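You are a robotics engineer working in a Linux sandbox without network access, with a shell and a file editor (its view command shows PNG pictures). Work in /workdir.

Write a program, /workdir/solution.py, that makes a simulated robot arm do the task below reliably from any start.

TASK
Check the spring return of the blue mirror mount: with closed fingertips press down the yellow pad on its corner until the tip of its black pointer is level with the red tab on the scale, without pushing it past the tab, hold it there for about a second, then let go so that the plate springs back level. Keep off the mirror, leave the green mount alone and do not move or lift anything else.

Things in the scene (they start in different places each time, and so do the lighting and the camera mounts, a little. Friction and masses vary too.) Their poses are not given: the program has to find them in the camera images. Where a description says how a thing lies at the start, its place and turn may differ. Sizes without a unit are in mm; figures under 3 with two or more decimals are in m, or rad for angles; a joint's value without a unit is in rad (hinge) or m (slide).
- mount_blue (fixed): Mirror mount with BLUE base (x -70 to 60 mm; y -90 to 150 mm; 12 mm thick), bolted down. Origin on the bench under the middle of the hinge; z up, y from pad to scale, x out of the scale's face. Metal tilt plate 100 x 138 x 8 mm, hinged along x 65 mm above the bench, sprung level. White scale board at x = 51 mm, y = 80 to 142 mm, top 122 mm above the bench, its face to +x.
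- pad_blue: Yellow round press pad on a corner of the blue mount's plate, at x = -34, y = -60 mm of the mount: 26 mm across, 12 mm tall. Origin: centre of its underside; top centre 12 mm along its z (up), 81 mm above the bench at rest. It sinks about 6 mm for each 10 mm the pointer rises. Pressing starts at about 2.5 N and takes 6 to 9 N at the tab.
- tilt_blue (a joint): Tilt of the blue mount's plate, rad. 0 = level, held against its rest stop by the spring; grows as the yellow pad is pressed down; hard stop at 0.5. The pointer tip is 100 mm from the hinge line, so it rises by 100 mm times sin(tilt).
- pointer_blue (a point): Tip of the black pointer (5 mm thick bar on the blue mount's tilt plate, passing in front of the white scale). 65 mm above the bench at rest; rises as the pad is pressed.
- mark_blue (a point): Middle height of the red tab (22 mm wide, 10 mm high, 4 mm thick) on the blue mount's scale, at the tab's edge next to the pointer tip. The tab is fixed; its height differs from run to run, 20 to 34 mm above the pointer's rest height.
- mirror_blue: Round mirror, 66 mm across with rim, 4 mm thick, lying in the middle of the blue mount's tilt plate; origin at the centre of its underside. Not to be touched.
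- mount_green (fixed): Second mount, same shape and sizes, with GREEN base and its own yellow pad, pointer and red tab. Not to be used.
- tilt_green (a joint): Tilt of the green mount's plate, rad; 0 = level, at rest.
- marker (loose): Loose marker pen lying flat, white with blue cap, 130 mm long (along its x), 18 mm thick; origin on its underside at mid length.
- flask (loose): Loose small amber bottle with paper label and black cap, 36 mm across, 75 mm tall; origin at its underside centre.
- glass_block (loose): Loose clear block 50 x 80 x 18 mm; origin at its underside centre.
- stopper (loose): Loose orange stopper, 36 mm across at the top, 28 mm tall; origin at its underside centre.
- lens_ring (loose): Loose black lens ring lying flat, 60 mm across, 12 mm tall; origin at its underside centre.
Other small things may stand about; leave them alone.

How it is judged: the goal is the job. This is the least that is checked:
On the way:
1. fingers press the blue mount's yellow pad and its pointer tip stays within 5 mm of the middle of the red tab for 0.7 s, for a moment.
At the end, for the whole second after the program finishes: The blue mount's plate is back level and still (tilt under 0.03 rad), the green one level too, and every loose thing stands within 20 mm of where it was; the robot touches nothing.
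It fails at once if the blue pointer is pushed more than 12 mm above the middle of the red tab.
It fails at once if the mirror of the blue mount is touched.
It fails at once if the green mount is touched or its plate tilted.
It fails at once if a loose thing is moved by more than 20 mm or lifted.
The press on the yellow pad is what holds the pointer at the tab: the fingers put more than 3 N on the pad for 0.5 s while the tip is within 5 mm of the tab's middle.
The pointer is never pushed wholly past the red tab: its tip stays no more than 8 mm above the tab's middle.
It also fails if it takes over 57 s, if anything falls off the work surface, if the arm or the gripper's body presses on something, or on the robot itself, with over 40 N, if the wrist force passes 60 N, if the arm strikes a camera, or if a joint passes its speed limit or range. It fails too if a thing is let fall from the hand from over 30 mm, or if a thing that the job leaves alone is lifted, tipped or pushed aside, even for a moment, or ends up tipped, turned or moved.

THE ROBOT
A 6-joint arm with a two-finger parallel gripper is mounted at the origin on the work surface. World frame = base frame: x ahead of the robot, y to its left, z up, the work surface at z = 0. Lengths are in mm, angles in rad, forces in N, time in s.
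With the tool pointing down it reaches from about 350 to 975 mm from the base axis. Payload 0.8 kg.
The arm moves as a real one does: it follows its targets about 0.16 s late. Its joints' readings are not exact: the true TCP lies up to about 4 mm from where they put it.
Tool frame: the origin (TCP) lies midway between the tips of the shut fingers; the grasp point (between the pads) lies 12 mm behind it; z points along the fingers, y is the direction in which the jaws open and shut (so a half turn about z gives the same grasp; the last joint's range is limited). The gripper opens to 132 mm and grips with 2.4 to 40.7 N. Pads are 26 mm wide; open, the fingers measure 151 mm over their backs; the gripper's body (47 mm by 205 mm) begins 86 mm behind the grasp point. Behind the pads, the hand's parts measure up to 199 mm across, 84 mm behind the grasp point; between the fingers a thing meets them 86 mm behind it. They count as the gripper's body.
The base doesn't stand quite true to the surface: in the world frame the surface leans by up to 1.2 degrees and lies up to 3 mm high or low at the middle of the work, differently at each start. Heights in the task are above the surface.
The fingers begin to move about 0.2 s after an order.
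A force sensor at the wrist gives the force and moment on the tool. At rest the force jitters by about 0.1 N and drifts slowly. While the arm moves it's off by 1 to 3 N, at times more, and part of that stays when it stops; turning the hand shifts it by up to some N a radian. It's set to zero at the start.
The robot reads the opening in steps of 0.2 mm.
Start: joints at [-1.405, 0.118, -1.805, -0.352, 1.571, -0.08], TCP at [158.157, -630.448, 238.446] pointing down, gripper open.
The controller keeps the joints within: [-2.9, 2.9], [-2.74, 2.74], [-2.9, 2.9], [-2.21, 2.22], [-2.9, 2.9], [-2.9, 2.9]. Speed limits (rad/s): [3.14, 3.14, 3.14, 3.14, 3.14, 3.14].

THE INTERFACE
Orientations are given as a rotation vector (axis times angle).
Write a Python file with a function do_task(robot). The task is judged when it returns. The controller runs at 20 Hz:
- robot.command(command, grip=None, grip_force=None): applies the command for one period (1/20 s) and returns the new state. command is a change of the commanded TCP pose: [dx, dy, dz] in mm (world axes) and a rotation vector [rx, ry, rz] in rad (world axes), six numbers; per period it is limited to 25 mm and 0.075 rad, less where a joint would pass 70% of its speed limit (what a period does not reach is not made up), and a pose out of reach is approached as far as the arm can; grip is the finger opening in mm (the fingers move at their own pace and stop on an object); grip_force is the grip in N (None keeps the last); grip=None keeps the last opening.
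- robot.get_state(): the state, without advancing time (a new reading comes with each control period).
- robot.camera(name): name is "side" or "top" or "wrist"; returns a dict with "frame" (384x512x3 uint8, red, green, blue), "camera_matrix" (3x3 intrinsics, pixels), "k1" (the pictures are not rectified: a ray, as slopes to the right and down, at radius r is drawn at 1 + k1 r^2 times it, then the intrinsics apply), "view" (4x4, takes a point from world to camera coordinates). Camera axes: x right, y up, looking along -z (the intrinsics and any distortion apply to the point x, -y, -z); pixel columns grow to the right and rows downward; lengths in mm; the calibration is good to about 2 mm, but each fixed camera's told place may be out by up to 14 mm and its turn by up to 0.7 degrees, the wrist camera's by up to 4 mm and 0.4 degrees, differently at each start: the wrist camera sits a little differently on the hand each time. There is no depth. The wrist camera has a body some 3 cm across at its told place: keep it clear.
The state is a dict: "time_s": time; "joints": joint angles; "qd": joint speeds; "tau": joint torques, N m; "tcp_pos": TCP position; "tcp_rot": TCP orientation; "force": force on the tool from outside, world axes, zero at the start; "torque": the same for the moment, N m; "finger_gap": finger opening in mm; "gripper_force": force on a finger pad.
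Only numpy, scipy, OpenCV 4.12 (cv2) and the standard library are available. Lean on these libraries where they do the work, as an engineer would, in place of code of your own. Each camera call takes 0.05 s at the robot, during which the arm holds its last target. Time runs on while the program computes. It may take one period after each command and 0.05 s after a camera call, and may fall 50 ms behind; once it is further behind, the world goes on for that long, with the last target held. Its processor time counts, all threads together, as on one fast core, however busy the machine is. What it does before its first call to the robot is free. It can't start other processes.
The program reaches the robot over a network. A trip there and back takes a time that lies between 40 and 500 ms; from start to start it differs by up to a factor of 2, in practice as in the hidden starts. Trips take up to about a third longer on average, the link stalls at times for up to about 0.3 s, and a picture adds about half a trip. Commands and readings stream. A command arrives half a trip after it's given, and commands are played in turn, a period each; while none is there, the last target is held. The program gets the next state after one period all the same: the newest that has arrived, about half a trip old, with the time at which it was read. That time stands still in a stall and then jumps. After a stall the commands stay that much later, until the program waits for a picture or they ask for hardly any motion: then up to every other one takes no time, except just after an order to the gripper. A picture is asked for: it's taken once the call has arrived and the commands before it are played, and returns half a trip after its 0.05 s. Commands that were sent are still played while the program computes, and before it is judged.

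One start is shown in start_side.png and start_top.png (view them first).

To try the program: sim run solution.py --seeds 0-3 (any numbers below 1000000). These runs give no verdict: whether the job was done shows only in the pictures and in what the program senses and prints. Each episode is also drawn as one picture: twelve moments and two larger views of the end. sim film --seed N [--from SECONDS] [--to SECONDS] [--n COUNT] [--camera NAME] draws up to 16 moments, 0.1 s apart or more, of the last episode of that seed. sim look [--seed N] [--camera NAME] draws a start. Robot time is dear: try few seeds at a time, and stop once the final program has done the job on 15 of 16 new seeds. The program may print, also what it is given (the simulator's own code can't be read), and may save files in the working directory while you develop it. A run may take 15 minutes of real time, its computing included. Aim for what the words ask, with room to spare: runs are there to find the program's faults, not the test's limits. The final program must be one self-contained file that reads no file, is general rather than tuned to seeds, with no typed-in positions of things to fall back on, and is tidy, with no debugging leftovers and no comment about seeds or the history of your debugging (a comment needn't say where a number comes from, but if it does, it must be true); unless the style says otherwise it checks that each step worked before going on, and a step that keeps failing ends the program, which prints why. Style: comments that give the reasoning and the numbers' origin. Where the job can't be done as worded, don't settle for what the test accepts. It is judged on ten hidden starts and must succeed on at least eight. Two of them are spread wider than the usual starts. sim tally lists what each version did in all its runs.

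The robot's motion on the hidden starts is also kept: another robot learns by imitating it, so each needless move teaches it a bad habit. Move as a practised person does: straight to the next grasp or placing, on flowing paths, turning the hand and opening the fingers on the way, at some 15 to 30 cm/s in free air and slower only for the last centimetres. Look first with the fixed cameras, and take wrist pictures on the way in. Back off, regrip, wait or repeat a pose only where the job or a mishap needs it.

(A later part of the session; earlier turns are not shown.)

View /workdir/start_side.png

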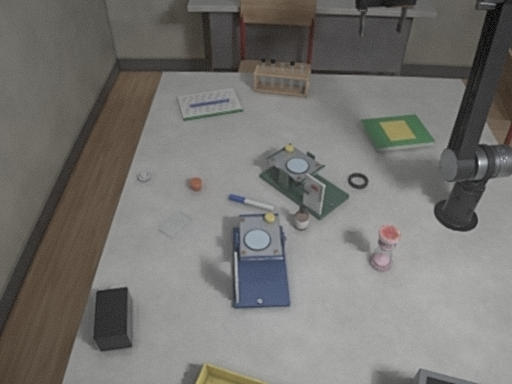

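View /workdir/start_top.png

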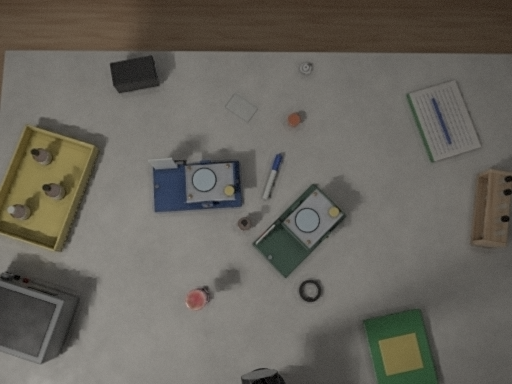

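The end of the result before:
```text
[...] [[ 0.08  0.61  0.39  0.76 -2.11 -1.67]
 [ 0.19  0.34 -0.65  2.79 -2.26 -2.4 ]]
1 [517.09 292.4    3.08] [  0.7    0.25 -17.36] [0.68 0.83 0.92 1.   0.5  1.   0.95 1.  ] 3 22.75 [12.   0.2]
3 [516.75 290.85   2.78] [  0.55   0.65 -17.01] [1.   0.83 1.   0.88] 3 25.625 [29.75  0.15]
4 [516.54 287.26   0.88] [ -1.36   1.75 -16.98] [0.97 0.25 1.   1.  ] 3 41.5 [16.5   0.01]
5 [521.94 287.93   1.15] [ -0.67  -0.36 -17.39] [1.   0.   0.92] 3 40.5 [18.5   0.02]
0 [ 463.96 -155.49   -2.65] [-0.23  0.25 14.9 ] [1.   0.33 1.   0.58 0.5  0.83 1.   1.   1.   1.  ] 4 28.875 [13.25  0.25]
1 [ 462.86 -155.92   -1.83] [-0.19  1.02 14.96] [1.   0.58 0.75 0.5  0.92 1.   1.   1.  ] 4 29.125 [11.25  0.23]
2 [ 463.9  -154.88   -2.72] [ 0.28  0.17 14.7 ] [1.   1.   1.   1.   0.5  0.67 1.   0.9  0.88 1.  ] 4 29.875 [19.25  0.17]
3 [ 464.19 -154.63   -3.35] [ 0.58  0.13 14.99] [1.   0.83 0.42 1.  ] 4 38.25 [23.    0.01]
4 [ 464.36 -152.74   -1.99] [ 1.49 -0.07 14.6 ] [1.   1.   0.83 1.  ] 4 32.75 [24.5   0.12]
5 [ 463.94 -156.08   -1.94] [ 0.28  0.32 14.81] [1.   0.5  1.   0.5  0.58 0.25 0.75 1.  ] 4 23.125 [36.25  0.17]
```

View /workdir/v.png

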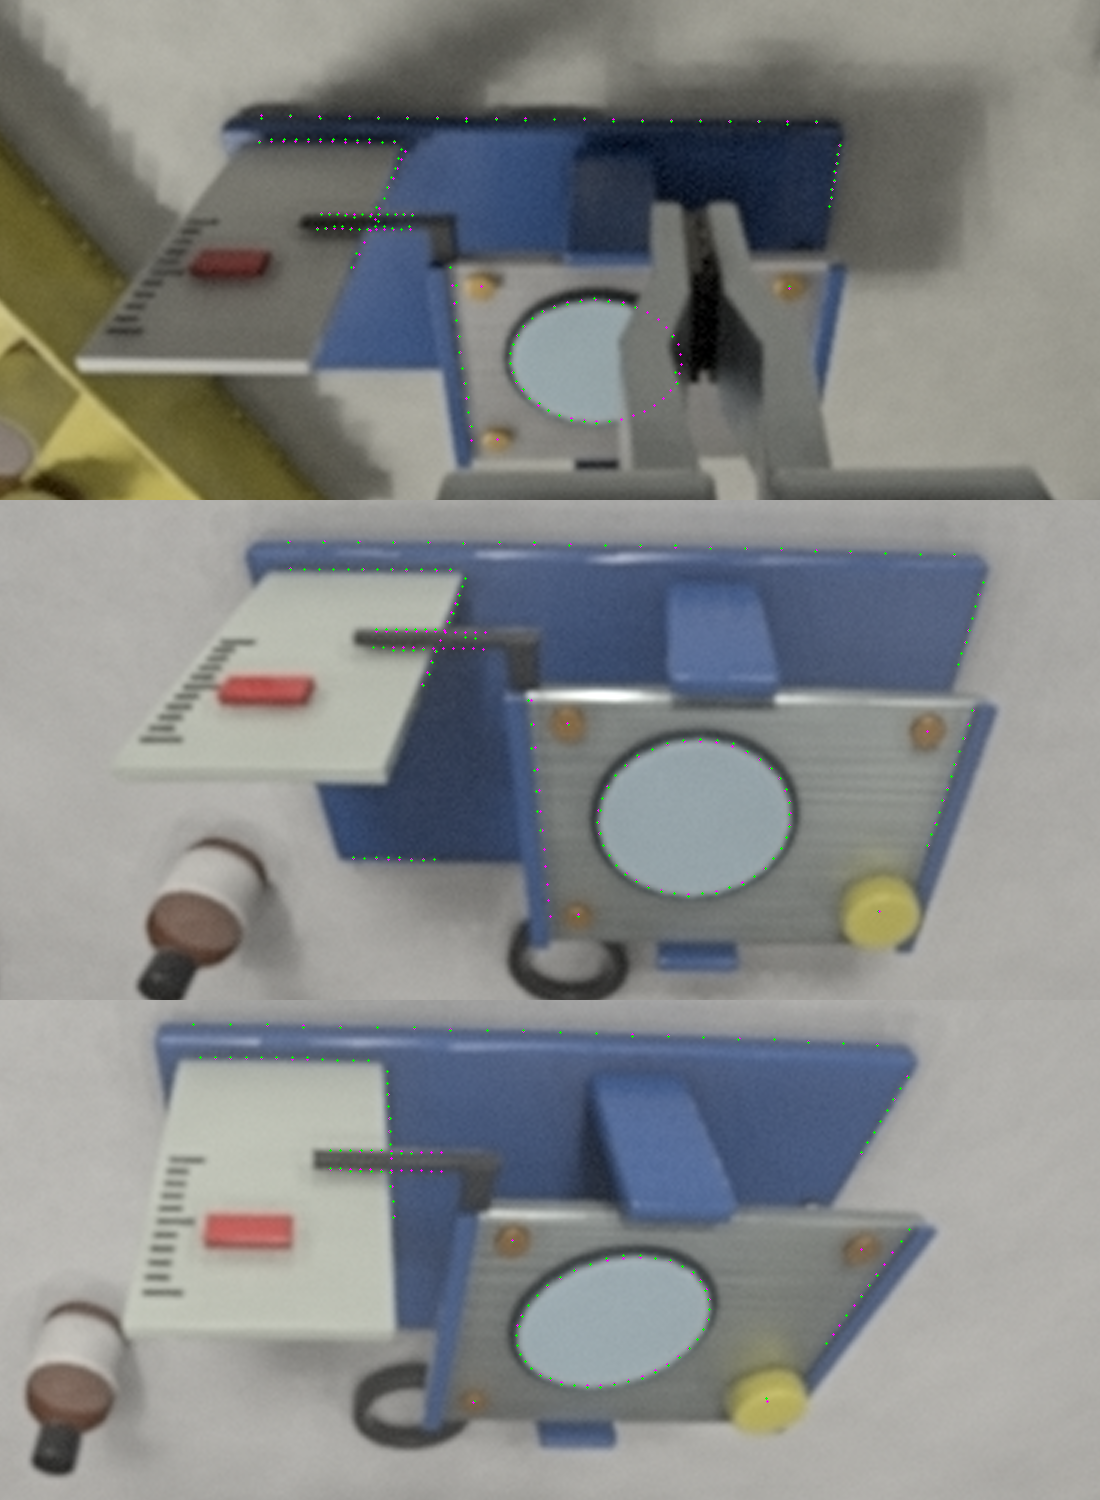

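```bash
cd /workdir; python3 - <<'E'
s=open('solution.py').read()
a=s.index("D = dict(");b=s.index("def dims")
s=s[:a]+"""D = dict(mx=0., my=5.7, mz=73.2, mr=30.1, sx=34.3, sx2=-42.2, sy=43.8, sb=-59.6, sz=71.8, padz=75.6, far=54., near=-72.,
         face=53.3, px=55.7, pt=2.3, tx=55.7, bf=57.6, bb=-69.8, be=-87.2, bs=79.4)
"""+s[b:]
s+='''

# ---- Moving ---------------------------------------------------------------------------
PERIOD = 0.05
START_TCP = np.array([158.157, -630.448, 238.446])
ACCELERATION = 500.0


class Arm:
    def __init__(self, robot):
        self.robot = robot
        self.state = robot.get_state()
        self.position = np.array(self.state["tcp_pos"], float)
        self.turn = Rotation.from_rotvec(self.state["tcp_rot"])

    def step(self, position, turn):
        change = np.r_[position - self.position, (turn * self.turn.inv()).as_rotvec()]
        self.state = self.robot.command(change, grip=0.0)
        self.position, self.turn = position, turn

    def wait(self, seconds):
        for _ in range(round(seconds / PERIOD)):
            self.step(self.position, self.turn)

    def follow(self, path, speed, turn=None, turn_share=1.0):
        lengths = np.linalg.norm(np.diff(path, axis=0), axis=1)
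        s = np.r_[0.0, np.cumsum(lengths)]
        limit = np.broadcast_to(speed, s.shape).copy()
        limit[[0, -1]] = 0.0
        v = np.sqrt((limit ** 2 + 2 * ACCELERATION * np.abs(s[:, None] - s)).min(axis=1))
        t = np.r_[0.0, np.cumsum(2 * lengths / (v[:-1] + v[1:]))]
        done = np.interp(np.arange(-2, t[-1] / PERIOD + 5) * PERIOD, t, s)
        done = np.convolve(done, np.ones(3) / 3, "valid")[2:]
        first = self.turn
        swing = np.zeros(3) if turn is None else (turn * first.inv()).as_rotvec()
        for d in done:
            u = min(d / (turn_share * s[-1]), 1.0)
            u = u + u * u - u ** 3
            self.step(np.array([np.interp(d, s, axis) for axis in path.T]),
                      Rotation.from_rotvec(u * swing) * first)

    def look(self, name):
        picture = Picture(self.robot.camera(name))
        self.state = self.robot.get_state()
        return picture

def bezier(*controls):
    return BPoly(np.array(controls)[:, None], [0, 1])(np.linspace(0, 1, 100))

def hand_turn(mount, lean):
    return mount.turn * Rotation.from_euler("xy", [np.pi, lean])

def press_point(mount, rise):
    contact = tilted(PAD_TOP + [0, 7, 0], np.arcsin(rise / POINTER_LENGTH))
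    return mount.world(contact - [0, 8.5, 0])

def do_task(robot):
    np.set_printoptions(precision=2,suppress=True)
    arm = Arm(robot)
    sc, mount = search_mount(arm.look("top"), np.array([550, 0, 70.]))
    assert sc > 1.4
    goal = mount.world(np.array([10, -10, 165.]))
    c = np.linspace(arm.position, goal, 4)[1:3]
    c[:, 2] = arm.position[2]
    c[:, :2] *= np.maximum(1, 430 / np.hypot(*c[:, :2].T))[:, None]
    arm.follow(bezier(arm.position, *c, goal), 280., hand_turn(mount, np.radians(30)))
    arm.wait(.3)
    p = arm.look("wrist")
    print('offset', arm.state['tcp_pos'] - arm.position)
    arm.position = np.array(arm.state["tcp_pos"], float); arm.turn = Rotation.from_rotvec(arm.state["tcp_rot"])
    sc, g = search_mount(p, mount.world(HINGE))
    mount = fit_mount(p, g, [(s, 10) for s in SCREWS] + [(PAD_BLOB, 26)], list(EDGES), np.array([.02, .02, .1, 20, 20, 20, 1e-4]))
    tab = read_tab(p, mount)
    print(sc, mount.origin, mount.turn.as_rotvec() * 57.3, mount.share, tab)
    above = press_point(mount, 0) + mount.turn.apply([0, 0, 10])
    path = bezier(arm.position, above + [0, 0, 45], above + [0, 0, 30], above)
    arm.follow(path, 150., hand_turn(mount, 0))
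    def meas(r):
        arm.wait(.4); p = arm.look("wrist")
        g = Mount(mount.turn, mount.origin, np.arcsin(r / 100))
        m = fit_mount(p, g, [(s, 10) for s in SCREWS], ['mirror', 'near bar'], np.array([.002, .004, .004, 4, 4, 4, .2]))
        print(r, round(m.pointer_rise, 2), m.origin - mount.origin, arm.state['tcp_pos'] - arm.position, arm.state['force'], m.share)
        return m.pointer_rise
    meas(0)
    r = 0
    for r in (5, 12):
        arm.follow(np.linspace(arm.position, press_point(mount, r), 20), 30.); got = meas(r)
    r += tab - got
    arm.follow(np.linspace(arm.position, press_point(mount, r), 20), 30.); meas(r); meas(r)
    robot.camera('side'); robot.camera('top')
    arm.follow(np.linspace(arm.position, above + [0, 0, 25], 20), 80.); meas(0)
'''
open('solution.py','w').write(s)
E
cat > rec.txt <<'E'

_task=do_task
def do_task(robot):
    import pickle,os,time
    L={'pics':[],'log':[]}
    class W:
        def get_state(s): return robot.get_state()
        def command(s,c,**k):
            st=robot.command(c,**k); L['log'].append((np.array(c),st)); return st
        def camera(s,n):
            c=robot.camera(n); L['pics'].append((n,c,robot.get_state(),len(L['log']))); return c
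    try: _task(W())
    finally:
        f='d/r%d.pkl'%(time.time()*1000%1e9); pickle.dump(L,open(f,'wb')); print(f)
E
cat solution.py rec.txt > dev.py; sim run dev.py --seeds 1-2
```

```text
seed 1: ran (12.97 s, 0.07 s of it while the program computed)
  peaks (forces smoothed over 0.04 s; joint_speed as a share of its limit): {'wrist_N': 7.48, 'joint_speed': 0.33}
  printed:
    offset [ 5.49 -7.08  9.87]
    1.5520766 [ 464.27 -155.45   -2.61] [-0.44  0.27 15.03] {'mirror': np.float64(1.0), 'far bar': np.float64(0.25), 'near bar': np.float64(1.0), 'pointer low': np.float64(0.5833333333333334), 'pointer top': np.float64(0.5833333333333334), 'board side': np.float64(0.4166666666666667), 'board foot': np.float64(1.0), 'base front': np.float64(1.0), 'base end': np.float64(1.0), 'base back': np.float64(1.0)} 28.75
    0 1.75 [-0.11  0.67  0.27] [ 0.03 -0.76  0.36] [-0.02  0.63 -0.22] {'mirror': np.float64(0.975), 'near bar': np.float64(1.0)}
    5 8.21 [-0.14  0.69  0.46] [ 0.48 -0.34  0.55] [-1.53  1.6   2.62] {'mirror': np.float64(1.0), 'near bar': np.float64(0.9166666666666666)}
    12 15.3 [-0.17  0.75  0.58] [ 0.4  -0.27  0.38] [-1.53  1.44  4.57] {'mirror': np.float64(1.0), 'near bar': np.float64(0.75)}
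    25.450496175830736 28.13 [-0.2   0.89  0.69] [ 0.28 -0.1   0.47] [-3.09  2.42  6.82] {'mirror': np.float64(0.95), 'near bar': np.float64(0.08333333333333333)}
    25.450496175830736 28.11 [-0.21  0.89  0.7 ] [ 0.28 -0.1   0.47] [-3.05  2.41  6.81] {'mirror': np.float64(1.0), 'near bar': np.float64(0.08333333333333333)}
    0 2.09 [ 0.12  0.65 -0.05] [-0.02  0.   -0.12] [-0.09  0.68 -0.62] {'mirror': np.float64(1.0), 'near bar': np.float64(1.0)}
    d/r217645161.pkl
seed 2: ran (14.55 s, 0.07 s of it while the program computed)
  peaks (forces smoothed over 0.04 s; joint_speed as a share of its limit): {'wrist_N': 8.75, 'joint_speed': 0.31}
  printed:
    offset [-2.74 -9.64  9.88]
    1.4690244 [429.9  250.51  -2.48] [ -0.54  -0.18 -14.41] {'mirror': np.float64(1.0), 'far bar': np.float64(0.3333333333333333), 'near bar': np.float64(0.8333333333333334), 'pointer low': np.float64(0.8333333333333334), 'pointer top': np.float64(1.0), 'board side': np.float64(0.75), 'board foot': np.float64(1.0), 'base front': np.float64(0.8), 'base end': np.float64(1.0), 'base back': np.float64(1.0)} 25.0
    0 -0.77 [ 1.31 -0.82  0.99] [-0.07  0.72  0.26] [ 0.15  0.35 -0.21] {'mirror': np.float64(1.0), 'near bar': np.float64(1.0)}
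    5 6.68 [ 1.21 -0.67  0.94] [-0.44  0.34 -0.12] [-3.68 -1.21  3.65] {'mirror': np.float64(1.0), 'near bar': np.float64(0.9166666666666666)}
    12 13.61 [ 1.15 -0.42  0.62] [-0.39  0.59 -0.06] [-4.7  -1.78  4.54] {'mirror': np.float64(1.0), 'near bar': np.float64(0.9166666666666666)}
    23.390798186017832 24.79 [ 1.16 -0.19  0.34] [-0.34  0.9   0.23] [-5.85 -2.18  6.01] {'mirror': np.float64(1.0), 'near bar': np.float64(0.9166666666666666)}
    23.390798186017832 25.22 [ 1.17 -0.17  0.25] [-0.33  0.91  0.23] [-5.89 -2.24  6.  ] {'mirror': np.float64(1.0), 'near bar': np.float64(1.0)}
    0 -0.91 [ 1.41 -0.79  0.68] [-0.3   0.49 -0.09] [-0.09  0.04 -0.64] {'mirror': np.float64(1.0), 'near bar': np.float64(0.9166666666666666)}
    d/r217646896.pkl
seed 1 drawn, picture: /workdir/pics/film_7_1.png
seed 2 drawn, picture: /workdir/pics/film_7_2.png
2 run
```

View /workdir/pics/film_7_1.png

```bash
cd /workdir; python3 - <<'E'
import pickle,cv2,numpy as np
np.set_printoptions(precision=2,suppress=True,linewidth=200)
rows=[]
for f in('d/r217645161.pkl','d/r217646896.pkl'):
    L=pickle.load(open(f,'rb'));P=L['pics']
    rows.append(np.hstack([cv2.resize(P[k][1]['frame'],None,fx=1.75,fy=1.75,interpolation=cv2.INTER_CUBIC) for k in (1,5)]))
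    cmd=np.array([158.157,-630.448,238.446])+np.cumsum([c[:3] for c,s in L['log']],0)
    print([(p[0],p[3],round(p[2]['time_s'],2)) for p in P])
    for i in list(range(P[1][3]-16,P[5][3]+10,2)): s=L['log'][i][1];print(i,round(s['time_s'],2),cmd[i],s['tcp_pos']-cmd[i],s['force'])
L=pickle.load(open('d/r217645161.pkl','rb'));P=L['pics']
rows.append(np.hstack([cv2.resize(P[7][1]['frame'][120:216,230:358],None,fx=7,fy=7,interpolation=cv2.INTER_CUBIC),cv2.resize(P[8][1]['frame'][170:266,250:378],None,fx=7,fy=7,interpolation=cv2.INTER_CUBIC)]))
cv2.imwrite('v.png',np.vstack(rows)[...,::-1])
E
```

View /workdir/v.png

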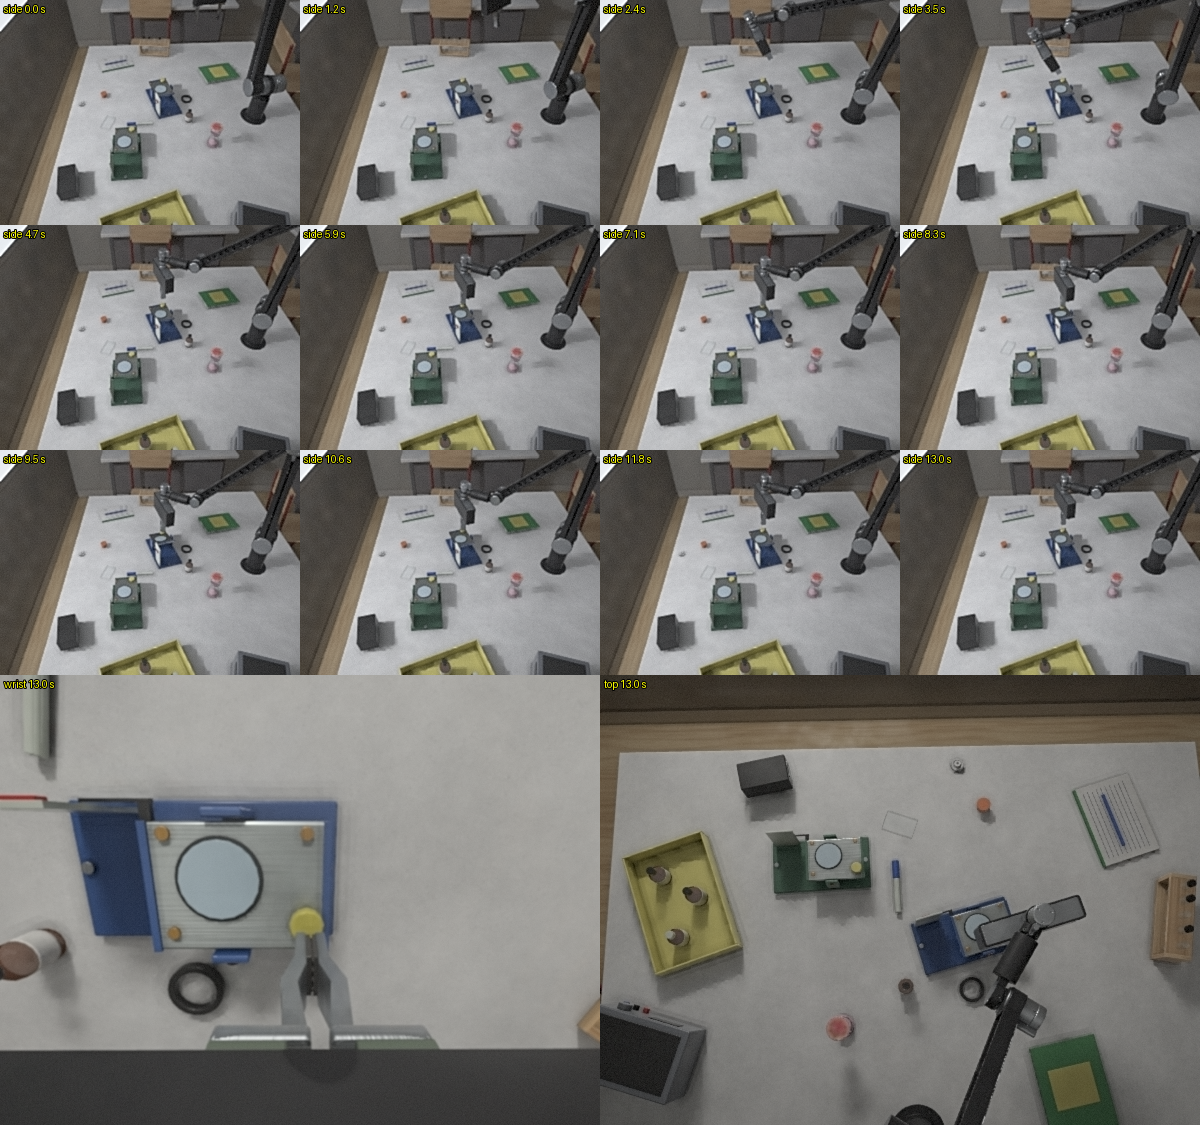

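```text
[('top', 0, 0.17), ('wrist', 62, 3.5), ('wrist', 96, 5.51), ('wrist', 117, 6.8), ('wrist', 132, 7.8), ('wrist', 150, 8.93), ('wrist', 158, 9.58), ('side', 158, 9.8), ('top', 158, 9.99), ('wrist', 185, 11.62)]
46 2.52 [ 464.35 -167.22  181.41] [-35.93 -45.12  14.74] [-0.11  1.29  1.41]
48 2.6 [ 470.47 -157.96  177.92] [-30.66 -36.26  13.14] [-0.54  1.74  0.15]
50 2.71 [ 473.69 -153.09  176.03] [-20.54 -18.38   8.81] [ 0.69 -0.45  0.  ]
52 2.82 [ 475.23 -150.76  175.11] [-13.58  -8.52   5.04] [-0.63 -0.03  0.39]
54 2.91 [ 475.49 -150.38  174.96] [-7.63 -2.04  2.81] [-0.06  1.07 -0.78]
56 3.01 [ 475.49 -150.38  174.96] [-3.84  0.12  1.25] [-0.48  1.03 -0.69]
58 3.1 [ 475.49 -150.38  174.96] [-1.78  1.09  0.3 ] [-0.08  1.08 -0.72]
60 3.22 [ 475.49 -150.38  174.96] [-0.74  0.26  0.06] [ 0.27  0.84 -0.63]
62 3.62 [ 475.08 -151.44  174.36] [0.38 1.25 0.51] [ 0.2   1.13 -0.67]
64 3.72 [ 473.58 -155.4   172.11] [1.9  5.17 2.77] [ 0.05  1.02 -0.63]
66 3.82 [ 470.46 -163.58  167.35] [ 5.76 13.12  7.58] [ 0.24  1.17 -1.04]
68 3.91 [ 466.15 -174.9   160.44] [13.1  22.51 14.99] [-0.2   1.33 -0.76]
70 4.03 [ 461.61 -186.82  152.55] [15.84 29.16 19.74] [-0.75  1.77 -0.99]
72 4.12 [ 457.24 -198.29  143.94] [16.81 32.12 23.06] [ 0.15  0.76 -0.27]
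74 4.22 [ 453.21 -208.89  134.13] [17.3  32.65 27.2 ] [ 0.57  0.44 -0.25]
76 4.33 [ 449.93 -217.49  122.35] [15.45 28.53 30.56] [ 0.44  0.75 -0.23]
78 4.4 [ 448.2  -222.05  108.74] [13.88 24.31 37.85] [-0.24  1.43  1.36]
80 4.53 [ 447.83 -223.     97.46] [ 8.9  11.35 36.82] [1.86 1.38 0.38]
82 4.62 [ 447.81 -223.07   91.14] [ 4.19  1.6  33.05] [ 0.16  1.33 -0.06]
84 4.72 [ 447.81 -223.07   89.25] [ 0.38 -8.45 25.14] [-0.23 -0.96  0.23]
86 4.81 [ 447.81 -223.07   89.1 ] [ 0.97 -5.88 15.21] [-0.3   0.96 -0.27]
88 4.9 [ 447.81 -223.07   89.1 ] [ 0.34 -7.56  9.43] [-0.23  0.76 -0.39]
90 5.03 [ 447.81 -223.07   89.1 ] [ 0.69 -4.98  4.65] [-0.06  0.37 -0.39]
92 5.12 [ 447.81 -223.07   89.1 ] [ 0.07 -3.81  2.64] [-0.03  0.82 -0.23]
94 5.22 [ 447.81 -223.07   89.1 ] [-0.38 -3.51  1.68] [ 0.09  1.12 -0.21]
96 5.57 [ 447.82 -223.13   88.2 ] [-0.01 -0.24  1.07] [ 0.37  0.9  -0.06]
98 5.67 [ 447.85 -223.3    85.54] [0.03 0.2  3.65] [-0.24  0.6  -0.3 ]
100 5.75 [ 447.88 -223.49   82.55] [0.2  0.42 6.44] [-0.06  1.12 -0.25]
102 5.83 [ 447.92 -223.68   79.56] [0.23 0.53 8.28] [ 0.02  0.65 -0.16]
104 5.96 [ 447.94 -223.84   77.13] [0.02 0.8  7.38] [-0.57  0.78 -0.68]
106 6.07 [ 447.95 -223.88   76.44] [0.16 0.77 5.15] [0.38 0.46 0.26]
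108 6.16 [ 447.95 -223.88   76.44] [0.27 0.46 3.15] [-1.54  2.13  1.97]
110 6.26 [ 447.95 -223.88   76.44] [0.34 0.08 1.61] [-1.71  2.13  2.66]
112 6.37 [ 447.95 -223.88   76.44] [ 0.37 -0.09  0.93] [-1.93  1.82  2.35]
114 6.45 [ 447.95 -223.88   76.44] [ 0.38 -0.13  0.72] [-1.69  1.8   2.59]
116 6.55 [ 447.95 -223.88   76.44] [ 0.38 -0.16  0.61] [-1.55  1.83  2.78]
118 6.88 [ 448.06 -224.31   74.42] [0.29 0.25 2.44] [-1.28  1.66  2.91]
120 7.01 [ 448.14 -224.66   72.77] [0.2  0.57 4.  ] [-1.25  1.46  3.09]
122 7.1 [ 448.15 -224.69   72.64] [0.22 0.43 3.31] [-1.52  1.6   3.5 ]
124 7.2 [ 448.15 -224.69   72.64] [0.28 0.15 1.79] [-1.78  1.62  3.56]
126 7.29 [ 448.15 -224.69   72.64] [ 0.31 -0.01  0.9 ] [-1.59  1.22  3.97]
128 7.41 [ 448.15 -224.69   72.64] [ 0.32 -0.08  0.49] [-1.7   1.38  4.33]
130 7.48 [ 448.15 -224.69   72.64] [ 0.32 -0.09  0.39] [-1.72  1.6   4.29]
132 7.83 [ 448.17 -224.79   71.74] [ 0.28 -0.01  1.19] [-1.49  1.45  4.4 ]
134 7.94 [ 448.23 -225.08   69.07] [0.22 0.28 3.84] [-1.31  1.36  4.44]
136 8.03 [ 448.3  -225.38   66.31] [0.16 0.54 6.33] [-1.58  1.59  4.64]
138 8.15 [ 448.32 -225.51   65.15] [0.17 0.45 5.79] [-1.53  1.44  5.4 ]
140 8.24 [ 448.32 -225.51   65.11] [0.19 0.24 3.66] [-2.35  2.21  5.5 ]
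142 8.34 [ 448.32 -225.51   65.11] [0.19 0.11 1.71] [-2.3   1.73  6.24]
144 8.44 [ 448.32 -225.51   65.11] [0.19 0.07 0.8 ] [-2.86  2.37  6.46]
146 8.55 [ 448.32 -225.51   65.11] [0.19 0.06 0.48] [-2.91  2.51  6.82]
148 8.64 [ 448.32 -225.51   65.11] [0.19 0.06 0.41] [-3.02  2.41  6.85]
150 9.0 [ 448.32 -225.51   65.11] [0.19 0.06 0.37] [-2.96  2.39  6.92]
152 9.1 [ 448.32 -225.51   65.11] [0.19 0.06 0.37] [-3.07  2.48  6.81]
154 9.2 [ 448.32 -225.51   65.11] [0.19 0.06 0.37] [-3.    2.48  6.77]
156 9.29 [ 448.32 -225.51   65.11] [0.19 0.06 0.37] [-3.11  2.62  6.84]
158 10.07 [ 448.31 -225.45   66.37] [ 0.2  -0.01 -0.9 ] [-3.    2.53  6.77]
[('top', 0, 0.24), ('wrist', 87, 4.93), ('wrist', 121, 6.98), ('wrist', 142, 8.28), ('wrist', 157, 9.3), ('wrist', 174, 10.44), ('wrist', 182, 11.12), ('side', 182, 11.35), ('top', 182, 11.56), ('wrist', 209, 13.19)]
71 3.83 [449.39 219.26 178.28] [-15.2  -65.69  10.9 ] [-0.67  0.66  0.73]
73 3.94 [450.28 227.95 176.47] [-12.25 -48.5    7.98] [ 1.35  1.35 -0.14]
75 4.05 [450.75 232.81 175.44] [-10.08 -32.14   4.89] [ 1.83 -0.31 -1.6 ]
77 4.13 [450.98 235.17 174.94] [ -8.1  -21.28   3.17] [-0.7   0.2  -0.72]
79 4.25 [450.98 235.18 174.94] [-4.28 -9.82  1.68] [ 0.4   0.66 -0.35]
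81 4.35 [450.98 235.18 174.94] [-2.3  -4.22  0.64] [-0.22  0.54 -0.81]
83 4.45 [450.98 235.18 174.94] [-1.12 -1.79  0.02] [ 0.09  0.81 -0.37]
85 4.55 [450.98 235.18 174.94] [-0.37 -1.03 -0.09] [-0.03  0.46 -0.35]
87 5.06 [449.96 234.68 174.34] [1.13 0.2  0.56] [-0.01  0.2  -0.53]
89 5.17 [446.16 232.8  172.08] [4.82 2.28 2.82] [ 0.06  0.08 -0.51]
91 5.27 [438.32 228.92 167.3 ] [13.2   6.48  7.6 ] [ 0.08  0.14 -0.5 ]
93 5.35 [427.47 223.56 160.37] [26.   12.38 15.08] [ 0.52  0.76 -0.46]
95 5.47 [416.05 217.91 152.47] [32.32 14.24 19.73] [ 0.12  0.21 -0.67]
97 5.57 [405.06 212.48 143.84] [36.02 14.29 23.4 ] [-0.58  1.52 -0.13]
99 5.67 [394.91 207.46 134.02] [37.11 12.42 27.19] [ 0.66 -0.07 -1.47]
101 5.77 [386.66 203.38 122.23] [33.87 11.99 31.43] [ 0.31 -0.25  0.82]
103 5.87 [382.29 201.22 108.62] [26.79 10.49 36.56] [-0.66 -1.77 -0.28]
105 5.97 [381.38 200.77  97.33] [16.73  8.83 37.74] [-1.35  0.96 -0.21]
107 6.07 [381.32 200.74  91.  ] [ 8.24  7.93 31.97] [-1.79  0.6   0.72]
109 6.16 [381.32 200.74  89.11] [ 4.8   3.22 22.79] [-0.15  0.17 -0.89]
111 6.27 [381.32 200.74  88.97] [ 2.87  5.51 14.53] [-0.14 -0.91 -0.39]
113 6.37 [381.32 200.74  88.97] [2.37 4.21 8.49] [-0.19  1.31 -0.7 ]
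115 6.44 [381.32 200.74  88.97] [2.27 3.31 5.86] [ 0.17  0.65 -0.2 ]
117 6.57 [381.32 200.74  88.97] [1.32 1.88 2.86] [ 0.32  0.3  -0.68]
119 6.67 [381.32 200.74  88.97] [0.83 1.25 1.68] [-0.37  0.14 -0.68]
121 7.02 [381.31 200.68  88.07] [0.07 0.32 1.07] [ 0.13  0.37 -0.16]
123 7.13 [381.27 200.51  85.41] [0.06 0.37 3.62] [ 0.02  0.3  -0.28]
125 7.23 [381.24 200.31  82.42] [0.24 0.58 6.43] [-0.17  0.27 -0.04]
127 7.33 [381.2  200.11  79.42] [0.27 0.77 8.22] [-0.48  0.4  -0.24]
129 7.42 [381.17 199.95  77.  ] [-0.03  0.75  8.37] [ 0.12  0.08 -0.4 ]
131 7.53 [381.16 199.91  76.31] [-0.05  0.78  6.14] [ 0.16  0.09 -0.09]
133 7.63 [381.16 199.91  76.31] [-0.17  0.64  3.5 ] [-1.74 -0.77  2.04]
135 7.72 [381.16 199.91  76.31] [-0.16  0.24  1.65] [-2.51 -1.24  2.36]
137 7.83 [381.16 199.91  76.31] [-0.23  0.01  0.54] [-3.12 -1.36  3.18]
139 7.93 [381.16 199.91  76.31] [-0.25 -0.06  0.17] [-3.35 -1.26  3.43]
141 8.03 [381.16 199.91  76.31] [-0.26 -0.09  0.01] [-3.33 -1.15  3.68]
143 8.39 [381.06 199.47  74.28] [-0.18  0.31  1.8 ] [-3.61 -1.24  3.53]
145 8.49 [380.97 199.12  72.64] [-0.09  0.66  3.37] [-3.82 -1.56  3.71]
147 8.57 [380.97 199.09  72.51] [-0.1   0.58  2.89] [-4.34 -1.76  3.56]
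149 8.67 [380.97 199.09  72.51] [-0.16  0.37  1.59] [-4.3  -1.48  4.29]
151 8.79 [380.97 199.09  72.51] [-0.21  0.19  0.36] [-4.55 -1.8   4.65]
153 8.87 [380.97 199.09  72.51] [-0.22  0.16  0.09] [-4.64 -1.71  4.77]
155 8.98 [380.97 199.09  72.51] [-0.22  0.14 -0.06] [-4.66 -1.75  4.61]
157 9.37 [380.94 198.98  71.61] [-0.2   0.24  0.79] [-4.75 -1.67  4.49]
159 9.45 [380.87 198.66  68.94] [-0.13  0.57  3.45] [-4.76 -1.67  4.45]
161 9.55 [380.81 198.38  66.66] [-0.06  0.84  5.68] [-5.11 -1.9   4.83]
163 9.62 [380.8  198.32  66.15] [-0.07  0.82  5.49] [-5.34 -2.06  4.91]
165 9.77 [380.8  198.32  66.15] [-0.13  0.56  2.66] [-5.53 -2.11  5.47]
167 9.87 [380.8  198.32  66.15] [-0.16  0.49  1.33] [-5.86 -1.89  5.78]
169 9.96 [380.8  198.32  66.15] [-0.17  0.46  0.66] [-5.89 -2.3   5.83]
171 10.07 [380.8  198.32  66.15] [-0.17  0.45  0.32] [-6.01 -2.25  6.13]
173 10.17 [380.8  198.32  66.15] [-0.17  0.45  0.22] [-5.94 -2.13  6.04]
175 10.54 [380.8  198.32  66.15] [-0.17  0.45  0.18] [-5.96 -2.2   5.92]
177 10.63 [380.8  198.32  66.15] [-0.17  0.45  0.17] [-6.1  -2.19  5.78]
179 10.73 [380.8  198.32  66.15] [-0.17  0.45  0.18] [-5.99 -2.1   5.96]
181 10.84 [380.8  198.32  66.15] [-0.17  0.44  0.17] [-5.95 -2.22  5.93]
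183 11.67 [380.83 198.48  69.28] [-0.2   0.29 -2.95] [-5.94 -2.27  6.01]
```

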